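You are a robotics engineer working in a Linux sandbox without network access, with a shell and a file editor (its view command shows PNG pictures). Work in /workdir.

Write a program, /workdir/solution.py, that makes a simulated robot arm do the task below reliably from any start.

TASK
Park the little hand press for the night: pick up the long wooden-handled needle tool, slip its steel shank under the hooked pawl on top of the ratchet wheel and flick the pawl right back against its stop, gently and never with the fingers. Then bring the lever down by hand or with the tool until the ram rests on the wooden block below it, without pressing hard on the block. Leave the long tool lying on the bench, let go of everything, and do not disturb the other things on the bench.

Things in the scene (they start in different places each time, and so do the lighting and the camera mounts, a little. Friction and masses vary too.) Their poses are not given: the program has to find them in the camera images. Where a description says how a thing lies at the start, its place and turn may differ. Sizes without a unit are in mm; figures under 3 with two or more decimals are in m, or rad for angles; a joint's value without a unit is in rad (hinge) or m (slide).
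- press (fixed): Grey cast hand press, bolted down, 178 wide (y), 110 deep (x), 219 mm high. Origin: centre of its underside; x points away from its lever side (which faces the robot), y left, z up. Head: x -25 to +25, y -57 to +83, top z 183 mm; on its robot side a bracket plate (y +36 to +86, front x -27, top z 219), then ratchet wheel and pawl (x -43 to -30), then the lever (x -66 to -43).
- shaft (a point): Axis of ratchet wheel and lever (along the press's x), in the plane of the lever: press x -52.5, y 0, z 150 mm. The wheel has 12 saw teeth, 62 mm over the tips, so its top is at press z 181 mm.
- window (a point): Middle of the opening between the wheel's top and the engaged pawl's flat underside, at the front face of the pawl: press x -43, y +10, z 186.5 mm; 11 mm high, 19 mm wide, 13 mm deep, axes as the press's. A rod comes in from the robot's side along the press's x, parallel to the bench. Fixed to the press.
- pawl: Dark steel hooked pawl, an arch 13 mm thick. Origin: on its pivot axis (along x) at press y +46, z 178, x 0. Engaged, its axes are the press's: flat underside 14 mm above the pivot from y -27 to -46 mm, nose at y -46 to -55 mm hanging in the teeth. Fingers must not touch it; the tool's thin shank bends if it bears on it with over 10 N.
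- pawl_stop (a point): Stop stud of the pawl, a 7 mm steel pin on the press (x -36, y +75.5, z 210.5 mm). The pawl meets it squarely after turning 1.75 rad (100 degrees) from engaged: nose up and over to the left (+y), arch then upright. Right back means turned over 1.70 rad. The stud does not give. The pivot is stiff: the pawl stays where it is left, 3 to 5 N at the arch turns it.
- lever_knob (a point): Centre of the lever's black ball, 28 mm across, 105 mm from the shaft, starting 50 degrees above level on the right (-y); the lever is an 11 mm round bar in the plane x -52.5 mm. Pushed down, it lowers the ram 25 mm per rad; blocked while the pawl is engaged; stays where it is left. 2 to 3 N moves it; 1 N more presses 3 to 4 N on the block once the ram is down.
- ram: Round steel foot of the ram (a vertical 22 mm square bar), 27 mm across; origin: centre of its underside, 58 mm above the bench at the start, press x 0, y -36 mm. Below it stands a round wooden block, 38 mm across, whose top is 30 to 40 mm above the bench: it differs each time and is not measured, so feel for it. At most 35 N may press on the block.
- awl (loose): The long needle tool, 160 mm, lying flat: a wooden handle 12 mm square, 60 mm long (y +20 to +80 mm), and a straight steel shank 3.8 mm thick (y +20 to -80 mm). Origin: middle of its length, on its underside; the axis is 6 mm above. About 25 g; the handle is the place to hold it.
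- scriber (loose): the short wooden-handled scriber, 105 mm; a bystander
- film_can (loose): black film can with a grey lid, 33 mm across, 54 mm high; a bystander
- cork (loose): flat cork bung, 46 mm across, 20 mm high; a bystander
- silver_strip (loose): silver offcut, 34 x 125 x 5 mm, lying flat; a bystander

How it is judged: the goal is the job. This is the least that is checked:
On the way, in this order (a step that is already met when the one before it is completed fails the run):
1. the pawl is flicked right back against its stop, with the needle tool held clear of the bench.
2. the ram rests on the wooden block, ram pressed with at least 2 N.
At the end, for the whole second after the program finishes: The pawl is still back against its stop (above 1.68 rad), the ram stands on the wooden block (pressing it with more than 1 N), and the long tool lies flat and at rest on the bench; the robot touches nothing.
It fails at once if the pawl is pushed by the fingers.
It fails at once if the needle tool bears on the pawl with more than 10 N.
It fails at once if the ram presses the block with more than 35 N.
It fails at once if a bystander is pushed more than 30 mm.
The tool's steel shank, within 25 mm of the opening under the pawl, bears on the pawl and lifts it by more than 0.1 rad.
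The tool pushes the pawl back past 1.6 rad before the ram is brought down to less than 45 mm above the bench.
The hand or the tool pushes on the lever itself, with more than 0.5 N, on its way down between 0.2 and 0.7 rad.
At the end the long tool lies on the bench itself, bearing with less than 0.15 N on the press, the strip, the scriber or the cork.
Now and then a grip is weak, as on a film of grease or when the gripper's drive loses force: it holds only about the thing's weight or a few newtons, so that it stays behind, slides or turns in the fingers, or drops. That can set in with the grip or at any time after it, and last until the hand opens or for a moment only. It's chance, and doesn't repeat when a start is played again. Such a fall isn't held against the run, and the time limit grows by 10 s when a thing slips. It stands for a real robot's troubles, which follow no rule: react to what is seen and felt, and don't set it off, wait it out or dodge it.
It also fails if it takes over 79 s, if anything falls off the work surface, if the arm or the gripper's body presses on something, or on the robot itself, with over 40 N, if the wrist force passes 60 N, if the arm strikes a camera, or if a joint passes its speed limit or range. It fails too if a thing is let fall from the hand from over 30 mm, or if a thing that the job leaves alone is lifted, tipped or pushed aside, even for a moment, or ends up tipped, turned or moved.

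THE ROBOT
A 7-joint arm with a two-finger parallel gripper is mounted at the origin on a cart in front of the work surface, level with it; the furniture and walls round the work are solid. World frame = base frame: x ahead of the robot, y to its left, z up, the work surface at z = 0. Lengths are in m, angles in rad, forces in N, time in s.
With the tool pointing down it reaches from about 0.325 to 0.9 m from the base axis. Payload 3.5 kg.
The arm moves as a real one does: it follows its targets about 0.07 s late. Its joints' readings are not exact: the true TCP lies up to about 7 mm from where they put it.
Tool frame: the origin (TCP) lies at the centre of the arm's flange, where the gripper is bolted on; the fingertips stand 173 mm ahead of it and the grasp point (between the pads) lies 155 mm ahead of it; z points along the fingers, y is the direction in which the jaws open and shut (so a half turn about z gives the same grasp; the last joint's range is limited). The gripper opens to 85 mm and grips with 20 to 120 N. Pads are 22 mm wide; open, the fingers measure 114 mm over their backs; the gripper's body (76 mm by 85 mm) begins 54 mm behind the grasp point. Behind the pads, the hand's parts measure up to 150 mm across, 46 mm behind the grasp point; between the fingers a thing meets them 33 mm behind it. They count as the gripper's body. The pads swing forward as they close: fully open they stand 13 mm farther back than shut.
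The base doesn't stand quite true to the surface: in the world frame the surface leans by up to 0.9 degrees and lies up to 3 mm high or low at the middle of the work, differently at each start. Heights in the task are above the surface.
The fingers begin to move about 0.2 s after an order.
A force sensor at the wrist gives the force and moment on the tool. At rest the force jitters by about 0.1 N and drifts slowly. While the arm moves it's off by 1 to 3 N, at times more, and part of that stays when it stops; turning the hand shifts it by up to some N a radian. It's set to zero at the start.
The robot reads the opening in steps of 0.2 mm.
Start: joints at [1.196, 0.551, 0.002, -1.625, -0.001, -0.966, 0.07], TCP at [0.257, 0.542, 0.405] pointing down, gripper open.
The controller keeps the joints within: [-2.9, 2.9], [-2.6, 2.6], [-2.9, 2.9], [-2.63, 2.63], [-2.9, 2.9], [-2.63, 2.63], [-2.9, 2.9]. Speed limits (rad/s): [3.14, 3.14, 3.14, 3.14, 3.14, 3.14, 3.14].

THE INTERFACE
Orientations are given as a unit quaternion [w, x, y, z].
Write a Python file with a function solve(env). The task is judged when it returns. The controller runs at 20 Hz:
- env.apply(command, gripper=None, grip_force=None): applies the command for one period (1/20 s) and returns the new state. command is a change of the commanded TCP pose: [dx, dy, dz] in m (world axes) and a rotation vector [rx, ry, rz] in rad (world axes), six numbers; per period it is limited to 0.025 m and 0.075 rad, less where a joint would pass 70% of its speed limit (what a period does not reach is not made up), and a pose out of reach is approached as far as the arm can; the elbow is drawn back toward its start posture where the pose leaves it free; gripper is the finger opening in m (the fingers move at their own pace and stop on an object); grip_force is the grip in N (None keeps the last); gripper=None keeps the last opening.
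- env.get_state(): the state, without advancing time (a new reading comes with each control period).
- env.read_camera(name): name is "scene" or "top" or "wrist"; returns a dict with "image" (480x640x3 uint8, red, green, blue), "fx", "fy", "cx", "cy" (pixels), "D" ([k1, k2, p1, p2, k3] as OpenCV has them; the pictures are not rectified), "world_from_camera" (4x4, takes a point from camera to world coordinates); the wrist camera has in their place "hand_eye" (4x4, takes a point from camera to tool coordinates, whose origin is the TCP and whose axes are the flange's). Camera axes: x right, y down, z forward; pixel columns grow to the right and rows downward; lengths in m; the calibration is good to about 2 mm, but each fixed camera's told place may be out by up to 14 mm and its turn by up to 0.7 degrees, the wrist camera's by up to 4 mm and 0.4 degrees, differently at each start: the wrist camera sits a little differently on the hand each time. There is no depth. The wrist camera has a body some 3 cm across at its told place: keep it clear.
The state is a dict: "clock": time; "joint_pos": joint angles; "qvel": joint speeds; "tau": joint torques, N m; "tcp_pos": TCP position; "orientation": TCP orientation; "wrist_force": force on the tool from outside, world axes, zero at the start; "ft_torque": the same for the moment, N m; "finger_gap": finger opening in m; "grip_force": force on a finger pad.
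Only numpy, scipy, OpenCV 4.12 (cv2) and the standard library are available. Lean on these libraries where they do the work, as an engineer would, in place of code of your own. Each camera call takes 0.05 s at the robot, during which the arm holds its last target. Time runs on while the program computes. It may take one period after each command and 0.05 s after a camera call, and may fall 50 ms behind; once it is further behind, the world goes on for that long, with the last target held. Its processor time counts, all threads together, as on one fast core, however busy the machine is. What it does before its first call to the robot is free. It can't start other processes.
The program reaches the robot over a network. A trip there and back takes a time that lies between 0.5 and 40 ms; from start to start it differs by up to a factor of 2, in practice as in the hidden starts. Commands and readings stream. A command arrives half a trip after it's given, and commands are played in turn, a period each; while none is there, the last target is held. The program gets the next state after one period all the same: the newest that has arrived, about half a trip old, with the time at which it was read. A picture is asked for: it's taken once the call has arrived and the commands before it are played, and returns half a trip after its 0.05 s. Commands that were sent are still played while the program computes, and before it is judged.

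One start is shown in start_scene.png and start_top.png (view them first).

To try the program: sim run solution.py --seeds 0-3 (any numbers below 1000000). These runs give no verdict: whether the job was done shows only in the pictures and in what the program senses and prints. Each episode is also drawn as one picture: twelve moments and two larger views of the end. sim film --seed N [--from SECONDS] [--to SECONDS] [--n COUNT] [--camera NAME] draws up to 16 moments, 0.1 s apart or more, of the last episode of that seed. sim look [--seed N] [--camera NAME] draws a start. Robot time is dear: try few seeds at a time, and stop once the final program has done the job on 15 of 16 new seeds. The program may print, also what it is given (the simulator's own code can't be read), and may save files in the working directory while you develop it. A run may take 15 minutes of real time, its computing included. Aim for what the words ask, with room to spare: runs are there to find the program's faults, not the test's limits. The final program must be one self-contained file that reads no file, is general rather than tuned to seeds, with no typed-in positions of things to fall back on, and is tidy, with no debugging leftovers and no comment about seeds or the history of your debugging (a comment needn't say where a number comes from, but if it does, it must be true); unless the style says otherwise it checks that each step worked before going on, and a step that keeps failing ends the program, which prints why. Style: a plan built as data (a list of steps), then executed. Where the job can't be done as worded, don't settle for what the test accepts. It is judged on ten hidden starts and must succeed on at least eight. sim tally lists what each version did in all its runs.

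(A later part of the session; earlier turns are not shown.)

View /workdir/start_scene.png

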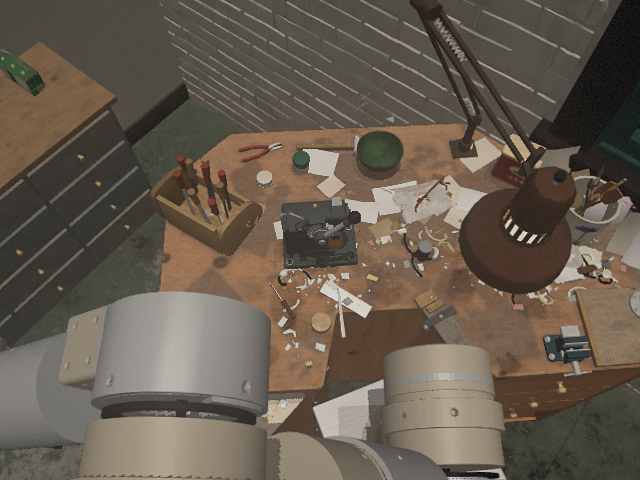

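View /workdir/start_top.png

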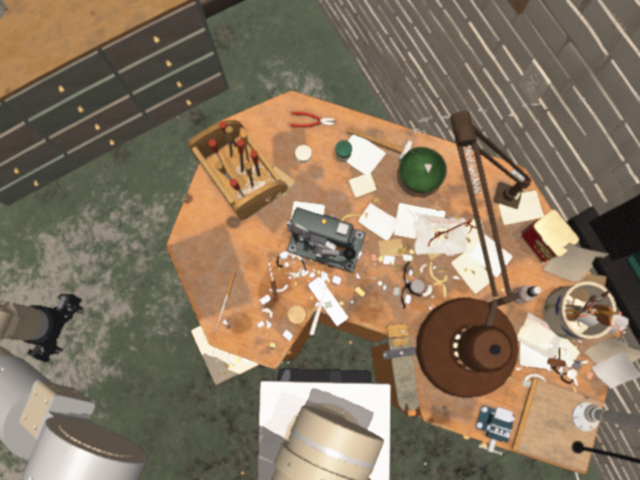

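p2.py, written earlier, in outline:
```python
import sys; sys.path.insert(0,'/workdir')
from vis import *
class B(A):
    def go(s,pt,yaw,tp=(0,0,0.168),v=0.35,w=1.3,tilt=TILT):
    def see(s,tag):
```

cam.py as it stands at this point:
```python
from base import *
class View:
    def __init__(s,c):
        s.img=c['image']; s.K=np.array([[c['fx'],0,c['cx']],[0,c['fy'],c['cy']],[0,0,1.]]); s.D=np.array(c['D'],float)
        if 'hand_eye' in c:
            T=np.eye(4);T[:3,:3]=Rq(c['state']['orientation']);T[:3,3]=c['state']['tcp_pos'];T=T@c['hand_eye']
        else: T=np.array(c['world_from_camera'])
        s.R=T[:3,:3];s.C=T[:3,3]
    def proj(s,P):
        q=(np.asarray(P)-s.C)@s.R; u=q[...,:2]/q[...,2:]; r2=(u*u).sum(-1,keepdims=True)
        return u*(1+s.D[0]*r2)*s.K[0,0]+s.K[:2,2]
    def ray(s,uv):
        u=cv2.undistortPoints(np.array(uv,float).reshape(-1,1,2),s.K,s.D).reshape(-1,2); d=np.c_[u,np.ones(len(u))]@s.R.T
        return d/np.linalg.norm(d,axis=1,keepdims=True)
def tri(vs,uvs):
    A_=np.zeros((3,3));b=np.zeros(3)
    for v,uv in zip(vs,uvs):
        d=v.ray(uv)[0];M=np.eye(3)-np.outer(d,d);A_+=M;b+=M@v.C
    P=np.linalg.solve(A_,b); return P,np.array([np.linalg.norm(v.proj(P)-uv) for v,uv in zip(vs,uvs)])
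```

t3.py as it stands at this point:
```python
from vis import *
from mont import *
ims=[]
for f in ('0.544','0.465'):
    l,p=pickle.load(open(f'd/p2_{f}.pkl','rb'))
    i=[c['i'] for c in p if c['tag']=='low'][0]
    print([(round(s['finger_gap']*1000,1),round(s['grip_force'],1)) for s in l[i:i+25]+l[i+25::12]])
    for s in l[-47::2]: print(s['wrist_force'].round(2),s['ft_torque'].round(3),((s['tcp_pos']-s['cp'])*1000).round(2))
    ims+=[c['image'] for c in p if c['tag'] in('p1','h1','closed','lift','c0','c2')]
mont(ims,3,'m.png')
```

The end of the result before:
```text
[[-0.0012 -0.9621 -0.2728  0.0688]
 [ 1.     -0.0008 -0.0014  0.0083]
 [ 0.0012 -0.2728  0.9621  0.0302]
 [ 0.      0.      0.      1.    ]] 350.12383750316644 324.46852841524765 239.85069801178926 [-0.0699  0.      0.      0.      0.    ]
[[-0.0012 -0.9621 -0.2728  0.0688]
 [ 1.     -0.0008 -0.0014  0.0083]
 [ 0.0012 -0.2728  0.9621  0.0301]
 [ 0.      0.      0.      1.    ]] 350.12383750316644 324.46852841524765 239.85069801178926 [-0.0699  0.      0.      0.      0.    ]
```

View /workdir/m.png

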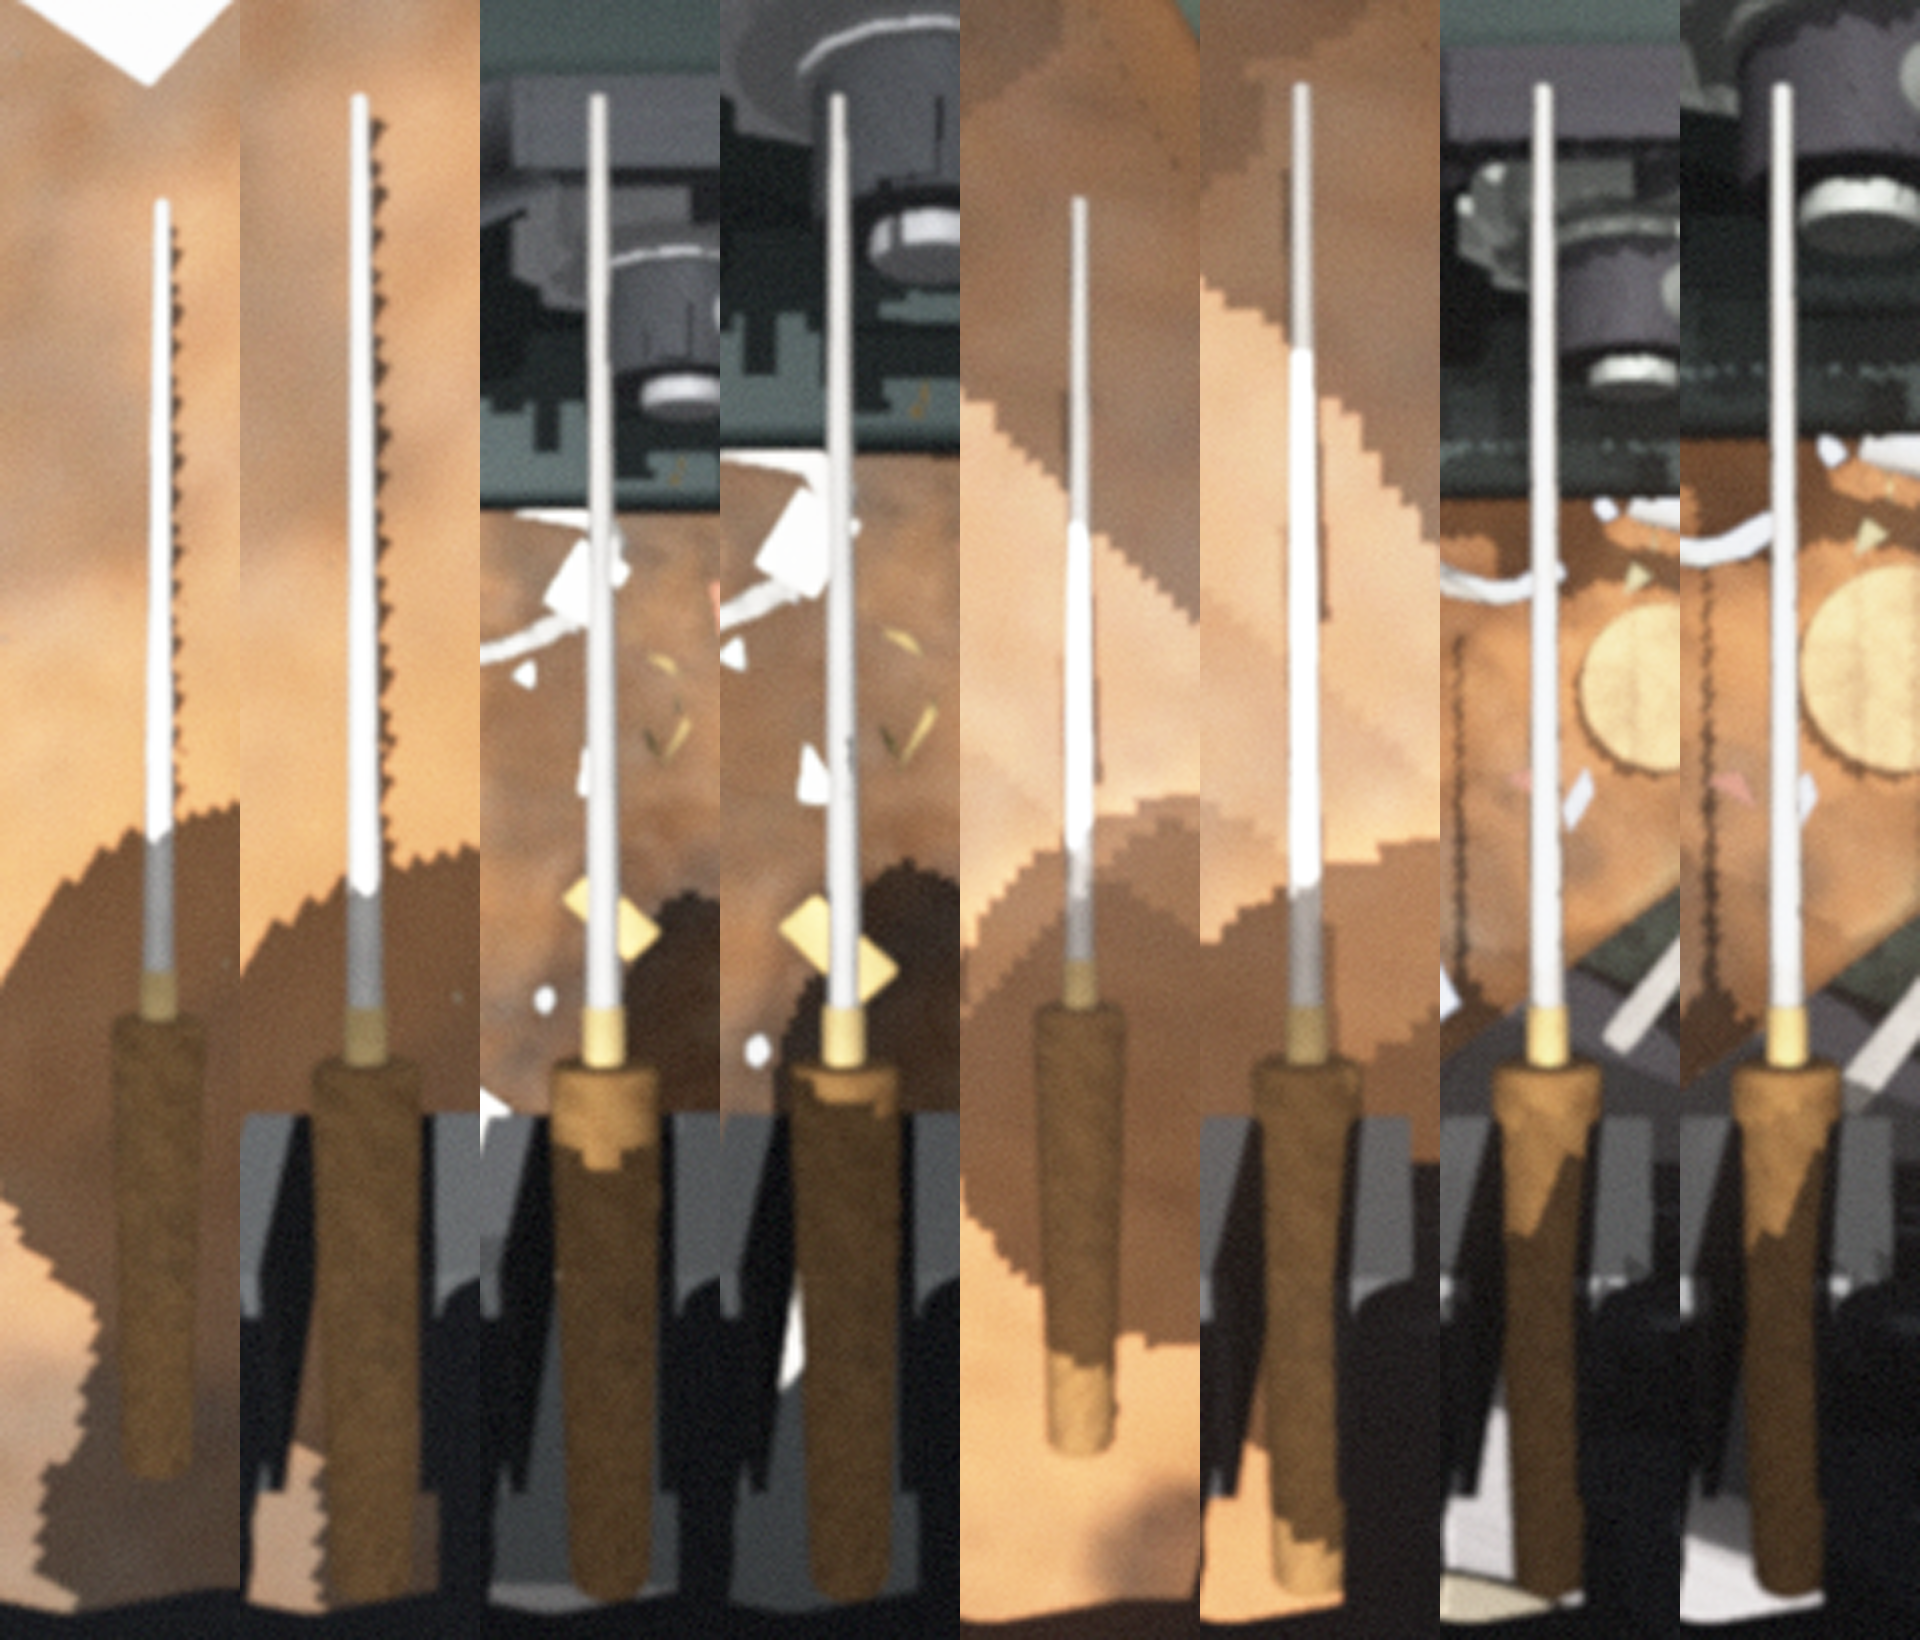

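```bash
cd /workdir; cat > p3.py <<'E'
import sys; sys.path.insert(0,'/workdir')
from p2 import *
def solve(env):
    a=B(env); g=np.array((0.40,0.25,0.08));az=np.arctan2(.25,.4)
    a.go(g+(0,0,.2),az+2.3)
    for d in (2.8,3.0,3.2,3.4):
        a.go(g,az+d);a.wait(10);a.see(str(d))
    a.go(g+(0,0,.2),az+2.);a.see('');a.go(g+(0,0,.2),az-2.3)
    for d in (2.6,2.8,3.0,3.2):
        a.go(g,az-d);a.wait(10);a.see(str(d))
E
sim run p3.py --seeds 0; python3 -c "
from cam import *
l,p=pickle.load(open('d/p1.pkl','rb'));V=[View(c) for c in p]
print(tri([V[0],V[4]],[(243,163),(22,88)]),tri([V[0],V[1]],[(233,193),(212,203)]),tri([V[0],V[1]],[(211,153),(179,176)]))
"
```

```text
seed 0: ran (20.95 s)
  peaks (forces smoothed over 0.04 s; joint_speed as a share of its limit): {'wrist_N': 1.69, 'joint_speed': 0.61}
  printed:
    2.8 3.65 [1.6525 1.5372 2.1006] [ 0.0006  0.0049 -0.0009] [ 0.49  0.65  0.16 -1.99 -0.05 -0.67 -2.69]
    3.0 4.87 [1.5809 1.448  1.972 ] [-0.001   0.0055 -0.001 ] [ 0.48  0.64  0.2  -2.   -0.12 -0.68 -2.81]
    3.2 6.08 [1.4963 1.4802 1.9866] [-0.0021  0.0053 -0.001 ] [ 0.43  0.63  0.29 -2.04 -0.25 -0.68 -2.86]
    3.4 7.28 [1.7012 1.3109 1.9994] [-0.0033  0.0045 -0.0014] [ 0.35  0.61  0.44 -2.1  -0.41 -0.69 -2.88]
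     9.24 [1.1352 1.4166 1.9806] [ 0.004   0.0043 -0.0008] [ 0.43  0.32  0.14 -1.86  0.14 -1.05 -2.07]
    2.6 15.96 [1.5817 1.4672 2.0684] [-0.0042  0.0035 -0.0009] [ 0.92  0.81 -0.34 -1.84  0.27 -0.71  2.48]
    2.8 17.17 [1.5411 1.4641 1.9878] [-0.0035  0.0045 -0.0009] [ 0.87  0.79 -0.3  -1.84  0.25 -0.72  2.68]
    3.0 18.38 [1.5479 1.48   2.0342] [-0.0024  0.0049 -0.0009] [ 0.86  0.8  -0.32 -1.82  0.32 -0.75  2.8 ]
    3.2 19.58 [1.5121 1.6312 2.1071] [-0.0014  0.0052 -0.0005] [ 0.89  0.84 -0.41 -1.78  0.45 -0.8   2.86]
seed 0 drawn, picture: /workdir/pics/film_5_0.png
1 run
(array([0.6144, 0.1845, 0.2481]), array([18.3877, 69.5502])) (array([0.5821, 0.189 , 0.2274]), array([10.4558, 11.3216])) (array([0.6668, 0.2324, 0.2463]), array([12.8213, 13.821 ]))
```

```bash
cd /workdir; cat > solution.py <<'E'
"""Park the hand press: flick the pawl back with the awl, then lower the ram onto its block.

The job is the list PLAN at the end of this file. The press and the tip of the held awl are
measured in one and the same wrist picture, so that most calibration errors cancel. The bench,
the pawl's stop and the wooden block are found by feel.
Units: m, rad, N, s; shapes of things are written in mm.
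"""
from collections import Counter, namedtuple

import cv2
import numpy as np
from scipy.optimize import least_squares
from scipy.spatial.transform import Rotation

cv2.setNumThreads(1)

MM = 1e-3
DT = 0.05
UP = np.array([0.0, 0.0, 1.0])

# Hand
LEAN = 0.17                                 # leaning back brings the awl's tip into the picture
PINCH = np.array([0.0, 0.0, 0.1685])        # where the awl's axis passes between the pads
GRIP_FORCE = 100.0
OPENING = 0.032
CRUISE = 0.29                               # height of PINCH at which the hand clears everything
SEARCH_RADIUS = 0.48
SEARCH_BEARINGS = (0.5, 0.1, -0.2)

# Awl
AXIS_HEIGHT = 6 * MM
STEEL = 94 * MM                             # bare steel, from the brass ferrule to the tip
MIDDLE_TO_FERRULE = -14 * MM
PINCH_TO_FERRULE = 21 * MM
SHANK_RADIUS = 1.9 * MM

# Press, in its own frame
OILER = np.array([7.6, 10.2, 187.2]) * MM
PIVOT = np.array([0.0, 46.0, 178.0]) * MM
PAWL_UNDERSIDE = 14 * MM
PAWL_STOP = 1.75
PAWL_REACH = 38 * MM                        # how far out along the underside the shank bears
WINDOW_HEIGHT = 186 * MM
TIP_IN, TIP_OUT = -33.5 * MM, -54 * MM      # x of the tip: under the pawl, and clear in front of it
SHAFT = np.array([-52.5, 0.0, 150.0]) * MM
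LEVER_LENGTH = 105 * MM
LEVER_START = np.radians(50)
KNOB_RADIUS = 14 * MM
BLOCK_TURNS = (0.72, 1.12)                  # lever travel to the highest and to the lowest block


class StepFailed(Exception):
    """A step did not do what it should."""


class Slipped(StepFailed):
    """The awl is not held as it was picked up."""


# ---------------------------------------------------------------- geometry

def unit(v):
    return v / np.linalg.norm(v, axis=-1, keepdims=True)


def turn(yaw):
    return Rotation.from_euler("z", yaw).as_matrix()


def hand_rotation(yaw, lean):
    return Rotation.from_euler("ZYX", [yaw, -lean, np.pi]).as_matrix()


def nearest_angle(angle, to):
    return to + (angle - to + np.pi) % (2 * np.pi) - np.pi


class Pose:
    """Place and turn of the press: x, y, z, yaw, pitch, roll."""

    def __init__(self, values):
        self.values = np.array(values, float)
        self.yaw = self.values[3]
        self.rotation = Rotation.from_euler("ZYX", self.values[3:]).as_matrix()

    def world(self, local):
        return np.asarray(local) @ self.rotation.T + self.values[:3]

    def local(self, world):
        return (world - self.values[:3]) @ self.rotation


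def knob_centre(travel):
    angle = LEVER_START - travel
    return SHAFT + LEVER_LENGTH * np.array([0.0, -np.cos(angle), np.sin(angle)])


def on_pawl(angle, x, along, above):
    """A point fixed to the pawl, in the press's frame."""
    c, s = np.cos(angle), np.sin(angle)
    return PIVOT + (x, above * s - along * c, above * c + along * s)


# ---------------------------------------------------------------- pictures

class View:
    """A picture with its camera's pose."""

    def __init__(self, shot, world_from_camera):
        self.image = shot["image"].astype(np.float32)
        self.focal = np.array([shot["fx"], shot["fy"]])
        self.centre = np.array([shot["cx"], shot["cy"]])
        self.distortion = np.asarray(shot["D"], float)
        self.rotation, self.eye = world_from_camera[:3, :3], world_from_camera[:3, 3]

    def project(self, points):
        local = (points - self.eye) @ self.rotation
        flat = local[..., :2] / np.maximum(local[..., 2:], 0.01)
        r2 = np.minimum((flat ** 2).sum(-1, keepdims=True), 2.0)
        k1, k2 = self.distortion[:2]
        return flat * (1 + k1 * r2 + k2 * r2 ** 2) * self.focal + self.centre

    def colours(self, points):
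        return lookup(self.image, self.project(points))

    def plan(self, centre, height, half, cell):
        """The picture redrawn on a level square, and the world points of its cells."""
        steps = np.arange(-half, half + cell / 2, cell)
        x, y = np.meshgrid(centre[0] + steps, centre[1] + steps)
        points = np.dstack([x, y, np.full_like(x, height)])
        return self.colours(points), points


def lookup(image, pixels):
    return cv2.remap(image, pixels.astype(np.float32), None, cv2.INTER_LINEAR)


def warmth(colours):
    """Red over blue, whatever the brightness: about 0 on steel, 0.2 or more on wood and brass."""
    return (colours[..., 0] - colours[..., 2]) / (colours.sum(-1) + 20)


# ---------------------------------------------------------------- seeing the press

def press_patches():
    """Points on and just behind the press, with their rough colours."""
    knob, shaft = knob_centre(0) / MM, SHAFT / MM
    groups = [
        ([OILER / MM] * 3, (230, 180, 70)),
        ([(x, y, 183) for x in (-12, 2, 16) for y in (-10, 28, 42, 56, 70)], (60, 75, 75)),
        ([(x, y, 212) for x in (-5, 5) for y in (-41, -31)], (190, 190, 195)),
        ([knob + (x, y, 0) for x in (-6, 6) for y in (-6, 6)], (15, 15, 15)),
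        ([shaft + (knob - shaft) * f for f in (0.33, 0.48, 0.6)], (150, 150, 155)),
        ([(40, y, 183) for y in (-45, -15, 15, 45, 75)], (190, 140, 105)),
    ]
    return (np.vstack([points for points, _ in groups]) * MM,
            np.vstack([[colour] * len(points) for points, colour in groups]).astype(float))


def spot_press(view, centre, half):
    """Rough pose: try every small warm spot as the brass oiler, at every turn. Gives (pose, score)."""
    colours, points = view.plan(centre, OILER[2], half, 2 * MM)
    warm = cv2.GaussianBlur(colours[..., 0] - colours[..., 2], (0, 0), 1)
    peak = warm - cv2.dilate(warm, cv2.circle(np.zeros((15, 15), np.uint8), (7, 7), 6, 1))
    is_peak = peak == cv2.dilate(peak, np.ones((9, 9)))
    oilers = points[is_peak][np.argsort(-peak[is_peak])[:40]]

    patches, expected = press_patches()
    expected = unit((expected - expected.mean(0)).ravel())
    yaws = np.radians(np.arange(-70, 71, 2))
    offsets = np.stack([(patches - OILER) @ turn(yaw).T for yaw in yaws])
    scores = []
    for oiler in oilers:
        seen = view.colours(oiler + offsets)
        seen = (seen - seen.mean(1, keepdims=True)).reshape(len(yaws), -1)
        scores.append(seen @ expected / (np.linalg.norm(seen, axis=1) + 1e-6))
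    i, j = np.unravel_index(np.argmax(scores), np.shape(scores))
    return Pose([*(oilers[i] - turn(yaws[j]) @ OILER), yaws[j], 0, 0]), scores[i][j]


# An outline is a table of samples: point (mm), tangent, outward offset for round things (mm),
# and shade (+1 brighter inside, -1 darker inside, 0 either).

def line(a, b, count, shade=0, radius=0):
    a, b = np.array(a, float), np.array(b, float)
    points = a + np.outer((np.arange(count) + 0.5) / count, b - a)
    return np.c_[points, np.tile([*unit(b - a), radius, shade], (count, 1))]


def rod(a, b, radius, count):
    return np.r_[line(a, b, count, 0, radius), line(b, a, count, 0, radius)]


def ball(centre, radius, count, shade):
    angles = np.arange(count) * 2 * np.pi / count
    return np.array([(*centre, -np.sin(a), np.cos(a), 0, radius, shade) for a in angles])


def disc(centre, radius, count, shade):
    samples = ball(centre, 0, count, shade)
    samples[:, :3] += radius * np.cross(samples[:, 3:6], UP)
    return samples


def polygon(corners, count, shade=0):
    return np.vstack([line(a, b, count, shade) for a, b in zip(corners, corners[1:] + corners[:1])])


def pawl_outline(angle):
    """The flat back of the pawl's arch."""
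    corners = [(-43, 54.5), (-30, 54.5), (-30, 20), (-43, 20)]
    return polygon([on_pawl(angle, x * MM, along * MM, 21.4 * MM) / MM for x, along in corners], 6)


BOLD_OUTLINE = np.vstack([
    ball(OILER / MM, 4.6, 12, +1),
    ball(knob_centre(0) / MM, 13.6, 32, -1),
    polygon([(-11, -47, 211.7), (11, -47, 211.7), (11, -25, 211.7), (-11, -25, 211.7)], 5, +1),  # ram
    line((24, -15, 178.4), (24, 75, 178.4), 10, -1),                                             # head
    line((18, 82.2, 178.4), (-5, 82.2, 178.4), 8, -1),
])
FULL_OUTLINE = np.vstack([
    BOLD_OUTLINE,
    rod((-52.5, -16.1, 169.2), (-52.5, -42.4, 200.6), 5.35, 8),                                  # lever
    rod((-42, 75.5, 210.5), (-30, 75.5, 210.5), 3.35, 5),                                        # stop
    disc((-42.9, 77, 17.7), 9.25, 12, +1),                                                       # washers
    disc((-42.9, -73.1, 17.7), 9.25, 12, +1),
])


def draw_outline(view, outline, pose):
    """Pixels of an outline's samples, and their outward normals."""
    points = pose.world(outline[:, :3] * MM)
    tangents = outline[:, 3:6] @ pose.rotation.T
    points += outline[:, 6:7] * MM * unit(np.cross(points - view.eye, tangents))
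    pixels = view.project(points)
    along = unit(view.project(points + tangents * 0.1 * MM) - pixels)
    return pixels, along[:, ::-1] * (-1, 1)


def edge_image(view):
    return cv2.GaussianBlur(np.sqrt(view.image), (0, 0), 0.7)


def find_edges(image, pixels, normals, shades, reach):
    """The nearest strong edge along each normal: its pixel, and whether there is one."""
    steps = np.arange(-reach - 0.5, reach + 0.51, 0.25)
    profile = lookup(image, pixels[:, None] + steps[:, None] * normals[:, None])
    drop, steps = profile[:, :-4] - profile[:, 4:], steps[2:-2]
    strength = np.linalg.norm(drop, axis=-1) * (drop.sum(-1) * shades[:, None] >= 0)
    best = (np.sqrt(strength) * np.exp(-0.5 * (steps / reach) ** 2)).argmax(1)
    top = np.take_along_axis(strength, best[:, None], 1)
    weight = np.maximum(strength - 0.6 * top, 0) * (abs(steps - steps[best, None]) < 1.6)
    shift = weight @ steps / (weight.sum(1) + 1e-9)
    inside = ((pixels > reach + 1) & (pixels < np.array(image.shape[1::-1]) - reach - 2)).all(1)
    return pixels + shift[:, None] * normals, inside & (top[:, 0] > 0.2) & (abs(steps[best]) < reach)


def fit_press(view, guess):
    """Pull the press's outline onto the picture's edges. Gives (pose, share of samples that fit)."""
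    image = edge_image(view)
    prior = np.r_[guess.values[:4], 0, 0]
    spread = np.array([0.02, 0.02, 0.01, 0.2, 0.008, 0.008])
    pose = guess
    for outline, reach in ((BOLD_OUTLINE, 14), (BOLD_OUTLINE, 7),
                           (FULL_OUTLINE, 7), (FULL_OUTLINE, 4), (FULL_OUTLINE, 3)):
        pixels, normals = draw_outline(view, outline, pose)
        edges, found = find_edges(image, pixels, normals, outline[:, 7], reach)

        def misses(values):
            return ((draw_outline(view, outline, Pose(values))[0] - edges) * normals).sum(1)[found]

        def cost(values):
            scaled = misses(values) / (reach / 4)
            return np.r_[np.sign(scaled) * np.sqrt(np.log1p(scaled ** 2)), (values - prior) / spread]

        pose = Pose(least_squares(cost, pose.values, x_scale=spread, ftol=1e-3, max_nfev=10).x)
    return pose, np.sum(abs(misses(pose.values)) < 1) / len(outline)


# ---------------------------------------------------------------- seeing the awl

def spot_awl(view, centre, half, headings):
    """Rough place of the lying awl: a long grey line that ends in a yellowish handle.

    Gives (front of the ferrule, heading of the tip, score up to 1.5).
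    """
    cell = 1.5 * MM
    colours, points = view.plan(centre, AXIS_HEIGHT, half, cell)
    yellowness = (colours[..., 1] - colours[..., 2]) / (colours.sum(-1) + 20)
    layers = np.dstack([warmth(colours), yellowness])
    size = len(layers)

    def cells(mm):
        return round(mm * MM / cell)

    def beside(layer, mm):
        return np.roll(layer, cells(mm), 0), np.roll(layer, -cells(mm), 0)

    best = (None, None, -1.0)
    for heading in headings:
        spin = cv2.getRotationMatrix2D(((size - 1) / 2,) * 2, np.degrees(heading), 1)
        warm, yellow = cv2.split(cv2.blur(cv2.warpAffine(layers, spin, (size, size)), (3, 1)))
        grey_line = np.clip((np.minimum(*beside(warm, 4.5)) - warm) / 0.06, 0, 1)
        wood = np.clip((yellow - np.maximum(*beside(yellow, 10.5))) / 0.025, 0, 1) * (warm > 0.12)
        shank = cv2.blur(grey_line, (cells(94) | 1, 1))
        handle = cv2.blur(wood, (cells(54) | 1, 3))
        for way in (1, -1):
            score = np.roll(shank, -way * cells(47), 1) * (0.5 + np.roll(handle, way * cells(35), 1))
            _, top, _, where = cv2.minMaxLoc(score)
            if top > best[2]:
                offset = cv2.invertAffineTransform(spin) @ (*where, 1) * cell
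                best = (points[0, 0] + (*offset, 0), heading + np.pi * (way < 0), top)
    return best


def step_down(profile, steps, width, low, high):
    """Where between low and high a profile falls most, and by how much."""
    count = round(width / (steps[1] - steps[0]))
    ramp = np.linspace(1, 0.3, count)
    fall = np.convolve(profile, np.r_[-ramp[::-1], 0, ramp] / ramp.sum(), "same")
    i = np.argmax(np.where((steps >= low) & (steps <= high), fall, -np.inf))
    return steps[i], fall[i]


def trace_shank(view, ferrule, heading):
    """Ends of the bare steel near a guess, on the guess's level plane; None for an end not seen."""
    forward, left = turn(heading)[:, 0], turn(heading)[:, 1]
    along = np.arange(-30, 125, 0.25) * MM

    def strip(start, slope, across):
        sideways = (start + slope * along)[:, None] + across
        return view.colours(ferrule + along[:, None, None] * forward + sideways[..., None] * left)

    def ridge(colours, flank):
        blue = np.log(colours[..., 2] + 10)
        return blue - np.maximum(np.roll(blue, flank, 1), np.roll(blue, -flank, 1))

    across = np.arange(-64, 65) * 0.25 * MM
    votes = np.clip(ridge(strip(0, 0, across), 13), 0, 0.5)
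    rows = np.flatnonzero((along > 5 * MM) & (along < 80 * MM))[::5]
    share = np.linspace(0, 1, len(rows))
    ends = np.arange(16, 113)
    columns = np.rint(ends[:, None, None] * (1 - share) + ends[None, :, None] * share).astype(int)
    totals = cv2.GaussianBlur(votes[rows, columns].mean(-1), (0, 0), 2)
    _, contrast, _, (far, near) = cv2.minMaxLoc(totals)
    if contrast < 0.1:
        return None, None
    slope = (across[ends[far]] - across[ends[near]]) / (along[rows[-1]] - along[rows[0]])
    start = across[ends[near]] - slope * along[rows[0]]

    colours = strip(start, slope, np.array([-3.2, 0, 3.2]) * MM)
    colours = cv2.GaussianBlur(colours, (1, 3), 0)
    warm = warmth(colours[:, 1])
    warm = np.clip(warm - np.median(warm[rows]), 0, 0.13)
    base, brass = step_down(warm, along, 5 * MM, -22 * MM, 22 * MM)
    if brass < 0.06:
        return None, None
    stands_out = np.clip(ridge(colours, 1)[:, 1], 0, 0.35)
    tip, fall = step_down(stands_out, along, 4 * MM, base + 70 * MM, 120 * MM)

    def point(distance):
        return ferrule + distance * forward + (start + slope * distance) * left

    return (point(base), unit(point(1.0) - point(0.0))), (point(tip) if fall > 0.12 else None)


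# ---------------------------------------------------------------- the arm

class Arm:
    """Moves a chosen point of the hand; the hand points down, with a yaw and a lean."""

    def __init__(self, env):
        self.env = env
        self.state = env.get_state()
        self.position, self.rotation = self.reading()
        self.yaw, self.lean = np.arctan2(self.rotation[1, 0], self.rotation[0, 0]), 0.0
        self.point = PINCH
        self.zero = np.zeros(3)
        self.forces = []

    def reading(self):
        rotation = Rotation.from_quat(self.state["orientation"], scalar_first=True).as_matrix()
        return np.array(self.state["tcp_pos"]), rotation

    def where(self, point=None):
        position, rotation = self.reading()
        return position + rotation @ (self.point if point is None else point)

    def target(self):
        return self.position + self.rotation @ self.point

    def force(self, count=1):
        return np.mean(self.forces[-count:], 0) - self.zero

    def tare(self):
        self.zero = np.mean(self.forces[-4:], 0)

    def command(self, place, **grip):
        rotation = hand_rotation(self.yaw, self.lean)
        position = place - rotation @ self.point
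        spin = Rotation.from_matrix(rotation @ self.rotation.T).as_rotvec()
        self.state = self.env.apply(np.r_[position - self.position, spin], **grip)
        self.position, self.rotation = position, rotation
        self.forces.append(np.array(self.state["wrist_force"]))

    def hold(self, seconds, **grip):
        for _ in range(round(seconds / DT)):
            self.command(self.target(), **grip)

    def settle(self):
        """Come to rest, and take the readings as the target from here on."""
        self.hold(0.25)
        self.position, self.rotation = self.reading()

    def move(self, *places, yaw=None, lean=None, speed=0.35, watch=None):
        """Pass smoothly through places; the hand turns on the longest level stretch."""
        start = np.r_[self.target(), self.yaw, self.lean]
        legs = np.c_[np.diff([start[:3], *places], axis=0), np.zeros((len(places), 2))]
        legs[np.argmax(np.linalg.norm(legs[:, :2], axis=1)), 3:] = (
            0 if yaw is None else yaw - self.yaw, 0 if lean is None else lean - self.lean)
        length = np.linalg.norm(legs[:, :3], axis=1)
        times = np.max([1.5 * length / speed, 1.5 * np.hypot(*legs[:, 3:].T) / 1.35,
                        np.sqrt(6 * length / 1.5) + 0.05], 0)
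        begins = np.r_[0, np.cumsum(times[:-1] - 0.3 * np.minimum(times[:-1], times[1:]))]
        for now in np.arange(DT, begins[-1] + times[-1] + DT, DT):
            done = np.clip((now - begins) / times, 0, 1)
            goal = start + (done ** 2 * (3 - 2 * done)) @ legs
            self.yaw, self.lean = goal[3:]
            self.command(goal[:3])
            if watch:
                watch()

    def travel(self, place, yaw, lean=LEAN, watch=None):
        """Go up to cruising height, across and down."""
        here = self.target()
        over = [(*p[:2], max(p[2], CRUISE)) for p in (here, place)]
        self.move(*over, place, yaw=yaw, lean=lean, watch=watch)

    def feel(self, goal, speed, limit):
        """Go straight for goal until the force against the move passes limit; True if it did."""
        start = self.target()
        way, length = unit(goal - start), np.linalg.norm(goal - start)
        for gone in np.arange(speed * DT, length + speed * DT, speed * DT):
            self.command(start + way * min(gone, length))
            if -self.force() @ way > limit:
                return True
        return False

    def look(self, camera="wrist"):
        shot = self.env.read_camera(camera)
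        if camera != "wrist":
            return View(shot, np.asarray(shot["world_from_camera"]))
        self.state = self.env.get_state()
        world_from_tool = np.eye(4)
        world_from_tool[:3, 3], world_from_tool[:3, :3] = self.reading()
        return View(shot, world_from_tool @ shot["hand_eye"])


# ---------------------------------------------------------------- the job

Hold = namedtuple("Hold", "ferrule tip")        # the held awl, in the tool frame


class Job:
    """What is known so far, and the steps of the plan."""

    def __init__(self, env):
        self.arm = Arm(env)
        self.press = None           # Pose
        self.sighted = False        # whether self.press comes from the wrist camera
        self.awl = None             # last seen lying: (front of the ferrule, heading)
        self.home = None            # hand's place and yaw at the first grasp
        self.held = None            # Hold, while the fingers are shut on the awl
        self.pinch = PINCH          # PINCH as the wrist camera sees it
        self.pawl = 0.0             # how far the pawl is known to have turned

    def say(self, text):
        print(f"{self.arm.state['clock']:5.1f} s  {text}")

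    # Watching the grip

    def watch_grip(self):
        state = self.arm.state
        if state["finger_gap"] < 4 * MM:
            raise Slipped("the fingers are empty")
        if state["grip_force"] < 0.4 * GRIP_FORCE:
            raise Slipped(f"the grip has fallen to {state['grip_force']:.0f} N")

    def see_held(self, view):
        """The held awl in the tool frame. Its known length gives the distance, if it is level."""
        arm = self.arm
        guess = arm.where(PINCH) + turn(arm.yaw)[:, 0] * PINCH_TO_FERRULE
        base, tip = trace_shank(view, guess, arm.yaw)
        if base is None:
            raise Slipped("the awl is not to be seen in the fingers")
        position, rotation = arm.reading()
        scale = 1.0 if tip is None else STEEL / np.linalg.norm(tip - base[0])
        if tip is None or abs(scale - 1) > 0.06:
            return Hold((base[0] - position) @ rotation, None)
        return Hold(*((view.eye + (p - view.eye) * scale - position) @ rotation for p in (base[0], tip)))

    # Steps

    def find_press(self):
        for camera in ("top", "scene"):
            self.press, score = spot_press(self.arm.look(camera), (0.6, 0.0), 0.36)
            if score > 0.75:
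                return f"match {score:.2f}"
        raise StepFailed("no press in the pictures")

    def find_awl(self):
        arm = self.arm
        arm.point = PINCH
        arm.hold(DT, gripper=OPENING)
        best = (None, None, 0.0)
        for bearing in SEARCH_BEARINGS:
            arm.travel(turn(bearing) @ (SEARCH_RADIUS, 0, CRUISE + 0.01), bearing)
            arm.settle()
            found = spot_awl(arm.look(), arm.where(), 0.28, np.radians(np.arange(0, 180, 2)))
            best = max(best, found, key=lambda f: f[2])
            if best[2] > 0.95:
                break
        if best[2] < 0.55:
            raise StepFailed("no awl on the bench")
        self.awl = best[:2]
        return f"match {best[2]:.2f}"

    def grasp_awl(self):
        arm = self.arm
        arm.point = PINCH
        ferrule, heading = self.awl

        def over_handle(height):
            return np.r_[(ferrule - turn(heading)[:, 0] * PINCH_TO_FERRULE)[:2], height]

        heading = nearest_angle(heading, np.arctan2(ferrule[1], ferrule[0]) + 0.1)
        if np.linalg.norm(over_handle(0)[:2] - arm.target()[:2]) > 0.04 or abs(heading - arm.yaw) > 0.4:
            arm.travel(over_handle(0.08), heading)
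        for height in (0.08, 0.022):
            arm.move(over_handle(height), yaw=heading)
            arm.settle()
            base, _ = trace_shank(arm.look(), ferrule, heading)
            if base is None:
                raise StepFailed("the awl is not where it was seen")
            ferrule, heading = base[0], nearest_angle(np.arctan2(base[1][1], base[1][0]), heading)
        self.awl = ferrule, heading

        arm.tare()
        arm.move(over_handle(0.019), yaw=heading)
        if not arm.feel(over_handle(-0.012), 0.010, 2.5):
            raise StepFailed("the fingertips did not meet the bench")
        arm.move(arm.target() + 2 * MM * UP)
        self.home = self.home or (arm.target(), heading)
        self.held = Hold(None, None)
        arm.hold(0.55, gripper=0.0, grip_force=GRIP_FORCE)
        self.watch_grip()
        if arm.state["finger_gap"] > 14 * MM:
            raise Slipped("the fingers shut on something thicker than the handle")
        self.held = self.see_held(arm.look())
        arm.move(arm.target() + 20 * MM * UP, watch=self.watch_grip)
        arm.hold(0.1)
        self.check_held(arm.look())
        return f"held {self.held}"

    def check_held(self, view):
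        now = self.see_held(view)
        if now.tip is not None and self.held.tip is not None:
            shift = np.linalg.norm(np.subtract(now, self.held), axis=1).max()
            self.say(f"shift {shift / MM:.1f}")
            if shift > 2.5 * MM:
                raise Slipped(f"the awl has moved {shift / MM:.0f} mm in the fingers")
        return now

    def sight_press(self):
        arm = self.arm
        arm.point = PINCH
        if not self.sighted:
            arm.travel(self.press.world((-0.14, 0.024, 0.30)), self.press.yaw, watch=self.watch_grip)
            arm.settle()
            view = arm.look()
            self.refit_press(view, spot_press(view, self.press.values, 0.07)[0])
            self.sighted = True
            arm.move(self.press.world((-0.14, 0.024, 0.265)), yaw=self.press.yaw, watch=self.watch_grip)
        else:
            arm.travel(self.press.world((-0.14, 0.024, 0.265)), self.press.yaw, watch=self.watch_grip)
        arm.settle()
        view = arm.look()
        self.refit_press(view, self.press)
        now = self.check_held(view)
        if now.tip is None:
            raise Slipped("the awl's tip is not where it should be")
        self.held = now
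        self.pinch = now.ferrule - unit(now.tip - now.ferrule) * PINCH_TO_FERRULE
        return f"{self.press.values} {now} {self.pinch}"

    def refit_press(self, view, guess):
        pose, share = fit_press(view, guess)
        self.say(f"share {share:.2f}")
        if share < 0.5:
            raise StepFailed(f"only {share:.0%} of the press's outline fits the picture")
        self.press = pose

    def insert_shank(self):
        arm, press = self.arm, self.press
        arm.point = self.held.tip
        y = PIVOT[1] - PAWL_REACH
        arm.move(press.world((TIP_OUT - 3 * MM, y, 0.24)), press.world((TIP_OUT, y, WINDOW_HEIGHT)),
                 yaw=press.yaw, speed=0.15, watch=self.watch_grip)
        arm.settle()
        arm.tare()
        arm.move(press.world((TIP_OUT + 4 * MM, y, WINDOW_HEIGHT)))
        if arm.feel(press.world((TIP_IN, y, WINDOW_HEIGHT)), 0.010, 1.5):
            raise StepFailed("the tip met something on its way under the pawl")
        arm.hold(0.25)
        arm.tare()

    def flick_pawl(self):
        arm, press = self.arm, self.press
        above = PAWL_UNDERSIDE - SHANK_RADIUS
        angle = -(PIVOT[2] + above - WINDOW_HEIGHT) / PAWL_REACH
        drags = []
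        while angle < PAWL_STOP + 0.25:
            angle += (0.006 if angle < 0.08 else 0.016 if angle < PAWL_STOP - 0.2 else 0.003) * DT / PAWL_REACH
            arm.command(press.world(on_pawl(angle, TIP_IN, PAWL_REACH, above)))
            force = -arm.force(2) @ press.rotation
            push = force @ (0, np.sin(angle), np.cos(angle))
            self.watch_grip()
            if np.linalg.norm(force) > 7.5:
                break
            if PAWL_STOP - 0.5 < angle < PAWL_STOP - 0.12:
                drags.append(push)
            elif angle > PAWL_STOP - 0.12 and push > np.median(drags) + 2.0:
                break
        arm.hold(0.3)
        arm.move(press.world(on_pawl(angle - 0.15, TIP_IN, PAWL_REACH, above)))
        arm.move(press.world(on_pawl(angle - 0.15, TIP_OUT, PAWL_REACH, above)), speed=0.1)
        return f"angle {angle:.2f} drag {np.median(drags):.1f}"

    def check_pawl(self):
        arm = self.arm
        arm.point = PINCH
        arm.move(arm.target() + 0.05 * UP, self.press.world((-0.14, 0.024, 0.265)))
        arm.settle()
        view = arm.look()
        self.say(str(self.see_held(view)))
        arm.move(self.press.world((-0.14, 0.024, 0.30)))
        arm.settle()
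        view = arm.look()

    def lay_down_awl(self):
        arm = self.arm
        arm.point = PINCH
        place, yaw = self.home
        arm.travel(place + 8 * MM * UP, yaw)
        arm.settle()
        arm.tare()
        arm.feel(place - 3 * MM * UP, 0.010, 2.0)
        arm.hold(0.5, gripper=OPENING)
        self.held = None
        arm.move(place + 0.07 * UP)
        arm.settle()
        arm.look()

    def lower_ram(self):
        arm, press = self.arm, self.press
        arm.point = self.pinch

        def fingers(travel, gap=0.0):
            angle = LEVER_START - travel
            normal = np.array([0, np.sin(angle), np.cos(angle)])
            return press.world(knob_centre(travel) + normal * (KNOB_RADIUS + gap) + (0, 4 * MM, 5 * MM))

        arm.hold(DT, gripper=0.0)
        arm.travel(fingers(0, 0.015), press.yaw, lean=0.0)
        arm.settle()
        arm.look()
        arm.tare()
        travel, drags = -0.015 / LEVER_LENGTH, []
        while travel < BLOCK_TURNS[1] + 0.15:
            travel += (0.010 if travel < 0.05 else 0.030 if travel < BLOCK_TURNS[0] - 0.12 else 0.005) * DT / LEVER_LENGTH
            arm.command(fingers(max(travel, 0), -min(travel, 0) * LEVER_LENGTH))
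            angle = LEVER_START - travel
            push = arm.force(2) @ press.rotation @ (0, np.sin(angle), np.cos(angle))
            if push > 9:
                break
            if 0.4 < travel < BLOCK_TURNS[0] - 0.05:
                drags.append(push)
            elif travel > 0.4 and push > np.median(drags) + 3.0:
                break
        arm.hold(0.5)
        arm.move(arm.target() + 0.004 * UP, speed=0.01)
        arm.move(arm.target() + 0.06 * UP)
        return f"travel {travel:.2f} drag {np.median(drags):.1f}"


def solve(env):
    job = Job(env)
    for step in (Job.find_press, Job.find_awl, Job.grasp_awl, Job.sight_press, Job.insert_shank, Job.flick_pawl,
                 Job.check_pawl, Job.lay_down_awl, Job.lower_ram):
        job.say(f"{step.__name__} {step(job)}")
E
cat > dev.py <<'E'
import sys,pickle,time,traceback; sys.path.insert(0,'/workdir')
import numpy as np
np.set_printoptions(precision=4,suppress=True,linewidth=200)
import solution
class Tap:
    def __init__(s,e): s.e=e;s.log=[];s.pics=[]
    def ctx(s):
        f=sys._getframe(2);n=[];job=None
        while f:
            if isinstance(f.f_locals.get('self'),solution.Job): n.append(f.f_code.co_name);job=f.f_locals['self']
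            f=f.f_back
        return (n[-1] if n else ''),job
    def get_state(s): return s.e.get_state()
    def apply(s,c,**k):
        st=s.e.apply(c,**k);n,j=s.ctx()
        s.log.append(dict(st,step=n,cp=j.arm.position+c[:3],point=j.arm.point,zero=j.arm.zero,press=None if j.press is None else j.press.values));return st
    def read_camera(s,n):
        c=s.e.read_camera(n);t,j=s.ctx();s.pics.append(dict(c,state=s.e.get_state(),tag=t,i=len(s.log),yaw=j.arm.yaw,press=None if j.press is None else j.press.values));return c
def solve(env):
    t=Tap(env)
    try: solution.solve(t)
    except Exception: print(traceback.format_exc())
    f=f'd/run_{int(time.time()*10)%10**7}.pkl';pickle.dump((t.log,t.pics),open(f,'wb'));print('saved',f)
E
cat > t6.py <<'E'
from solution import *
import pickle,time
np.set_printoptions(precision=4,suppress=True,linewidth=200)
def mk(c):
    T=np.eye(4);T[:3,:3]=Rotation.from_quat(c['state']['orientation'],scalar_first=True).as_matrix();T[:3,3]=c['state']['tcp_pos'];return View(c,T@c['hand_eye']),T
if __name__=='__main__':
  print(hand_rotation(.3,.17)-turn(.3)@np.diag([1,-1,-1])@Rotation.from_euler('y',.17).as_matrix())
  for f in ('0.544','0.465'):
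    l,p=pickle.load(open(f'd/p2_{f}.pkl','rb'))
    for c in p[1:]:
        v,T=mk(c);yaw=np.arctan2(T[1,0],T[0,0]);t=time.time()
        if c['tag']=='survey': w=spot_awl(v,(.45,.22),.28,np.radians(np.arange(0,180,2)));print(w,time.time()-t)
        if c['tag'] in('survey','h0','h1','h2','low'):
            b,tip=trace_shank(v,w[0],w[1]);print(c['tag'],b,tip,np.linalg.norm(tip-b[0]),v.eye[2],time.time()-t)
        if c['tag'] in('closed','lift','c0','c1','c2'):
            b,tip=trace_shank(v,T[:3,3]+T[:3,:3]@PINCH+turn(yaw)[:,0]*.021,yaw);print(c['tag'],(b[0]-T[:3,3])@T[:3,:3],(tip-T[:3,3])@T[:3,:3],np.linalg.norm(tip-b[0]))
        if c['tag'] in('p0','p1'):
            if c['tag']=='p0': g=spot_press(v,(.5,0),.2)[0]
            g,s=fit_press(v,g);print(g.values,s,g.world([-.043,.01,.1865]),time.time()-t)
E
python3 t6.py
```

```text
[[ 0.  0.  0.]
 [ 0. -0. -0.]
 [ 0.  0.  0.]]
(array([0.4959, 0.1841, 0.006 ]), np.float64(5.270894341022875), 1.480288028717041) 0.3060588836669922
survey (array([0.4972, 0.1831, 0.006 ]), array([ 0.5213, -0.8534,  0.    ])) [0.5474 0.1009 0.006 ] 0.09625497688942584 0.4497623134372874 0.3271160125732422
[ 0.5423 -0.101   0.0016  0.0362 -0.0001  0.0046] 0.9090909090909091 [ 0.4989 -0.0934  0.1881] 0.049996137619018555
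[ 0.5427 -0.1008  0.0021  0.0366 -0.0002  0.0048] 0.9696969696969697 [ 0.4994 -0.0933  0.1886] 0.024168968200683594
h0 (array([0.4977, 0.1869, 0.006 ]), array([ 0.5213, -0.8534,  0.    ])) [0.5487 0.1035 0.006 ] 0.09775505445133906 0.24639874254054167 0.012135505676269531
h1 (array([0.4975, 0.1874, 0.006 ]), array([ 0.5242, -0.8516,  0.    ])) [0.549  0.1037 0.006 ] 0.09825225794590152 0.18728598601299964 0.013127565383911133
h2 (array([0.4975, 0.1874, 0.006 ]), array([ 0.5242, -0.8516,  0.    ])) [0.5492 0.1033 0.006 ] 0.09875226943672033 0.1679367314557914 0.013372182846069336
low (array([0.4971, 0.1874, 0.006 ]), array([ 0.5242, -0.8516,  0.    ])) [0.549  0.1031 0.006 ] 0.09900227518212978 0.1593633620031976 0.013294219970703125
closed [0.019  0.     0.1719] [ 0.1127 -0.0003  0.1885] 0.09525054725496337
lift [ 0.019  -0.      0.1719] [ 0.1127 -0.      0.1885] 0.09525000000000003
c0 [ 0.0187 -0.0005  0.1718] [ 0.1127 -0.0002  0.1886] 0.09550054869132814
c1 [ 0.0187 -0.0005  0.1718] [ 0.1127 -0.0005  0.1886] 0.09550000000000002
c2 [ 0.019  -0.0008  0.1719] [ 0.1127 -0.0005  0.1886] 0.09525054725496335
(array([0.5213, 0.3561, 0.006 ]), np.float64(3.1066860685499065), 1.2728254795074463) 0.27480173110961914
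survey (array([0.5215, 0.3556, 0.006 ]), array([-0.9993,  0.0383,  0.    ])) [0.4256 0.3592 0.006 ] 0.09600055156405754 0.4476704933578794 0.288055419921875
[ 0.4627  0.1016  0.0031  0.3807  0.0061 -0.0152] 0.8560606060606061 [0.419  0.098  0.1897] 0.04105520248413086
[ 0.4629  0.1021  0.0037  0.381   0.0052 -0.0151] 0.9090909090909091 [0.4191 0.0983 0.1902] 0.021954774856567383
h0 (array([0.529 , 0.3533, 0.006 ]), array([-0.9993,  0.0383,  0.    ])) [0.4335 0.3569 0.006 ] 0.09550054869132822 0.24394121917376752 0.01343393325805664
h1 (array([0.5289, 0.3527, 0.006 ]), array([-0.9991,  0.0417,  0.    ])) [0.433  0.3567 0.006 ] 0.09600220623721675 0.18518962220627905 0.011435985565185547
h2 (array([0.5292, 0.353 , 0.006 ]), array([-0.9993,  0.0383,  0.    ])) [0.433  0.3567 0.006 ] 0.09625055300042223 0.16573801101706895 0.01277017593383789
low (array([0.5289, 0.3528, 0.006 ]), array([-0.9993,  0.0383,  0.    ])) [0.4328 0.3565 0.006 ] 0.09625055300042236 0.1537128549300393 0.012684345245361328
closed [ 0.0192 -0.002   0.1718] [ 0.1138 -0.0017  0.188 ] 0.09600055156405751
lift [ 0.0192 -0.002   0.1718] [ 0.1138 -0.0017  0.1881] 0.09600055156405757
c0 [ 0.019  -0.002   0.1718] [ 0.1138 -0.0017  0.1882] 0.09625055300042232
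c1 [ 0.019  -0.0017  0.1718] [ 0.114  -0.0021  0.1884] 0.096500554436787
c2 [ 0.0192 -0.0014  0.1718] [ 0.1135 -0.0024  0.1883] 0.09575495103545482
```

```bash
cd /workdir; sed -i 's/^STEEL = 94 \* MM  /STEEL = 95.3 * MM/; /^MIDDLE_TO_FERRULE/d' solution.py; sim run dev.py --seeds 1
```

```text
seed 1: ran (47.48 s, 0.23 s of it while the program computed)
  peaks (forces smoothed over 0.04 s; joint_speed as a share of its limit): {'wrist_N': 14.1, 'joint_speed': 0.55}
  printed:
      0.0 s  find_press match 0.89
      2.4 s  find_awl match 1.24
      9.2 s  shift 0.4
      9.2 s  grasp_awl held Hold(ferrule=array([ 0.0204, -0.004 ,  0.1721]), tip=array([ 0.1143, -0.0046,  0.1883]))
     12.3 s  share 0.80
     13.1 s  share 0.86
     13.1 s  shift 0.6
     13.1 s  sight_press [ 0.6291 -0.0454 -0.0023  0.3078  0.0138 -0.0048] Hold(ferrule=array([ 0.0203, -0.0039,  0.1717]), tip=array([ 0.1142, -0.0042,  0.1879])) [-0.0004 -0.0039  0.1681]
     16.4 s  insert_shank None
     25.6 s  flick_pawl angle 1.84 drag 3.4
     26.8 s  Hold(ferrule=array([ 0.0203, -0.004 ,  0.1716]), tip=array([ 0.1143, -0.0043,  0.1876]))
     27.5 s  check_pawl None
     32.9 s  lay_down_awl None
     46.2 s  lower_ram travel 0.81 drag 2.9
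    saved d/run_2247592.pkl
seed 1 drawn, picture: /workdir/pics/film_6_1.png
1 run
```

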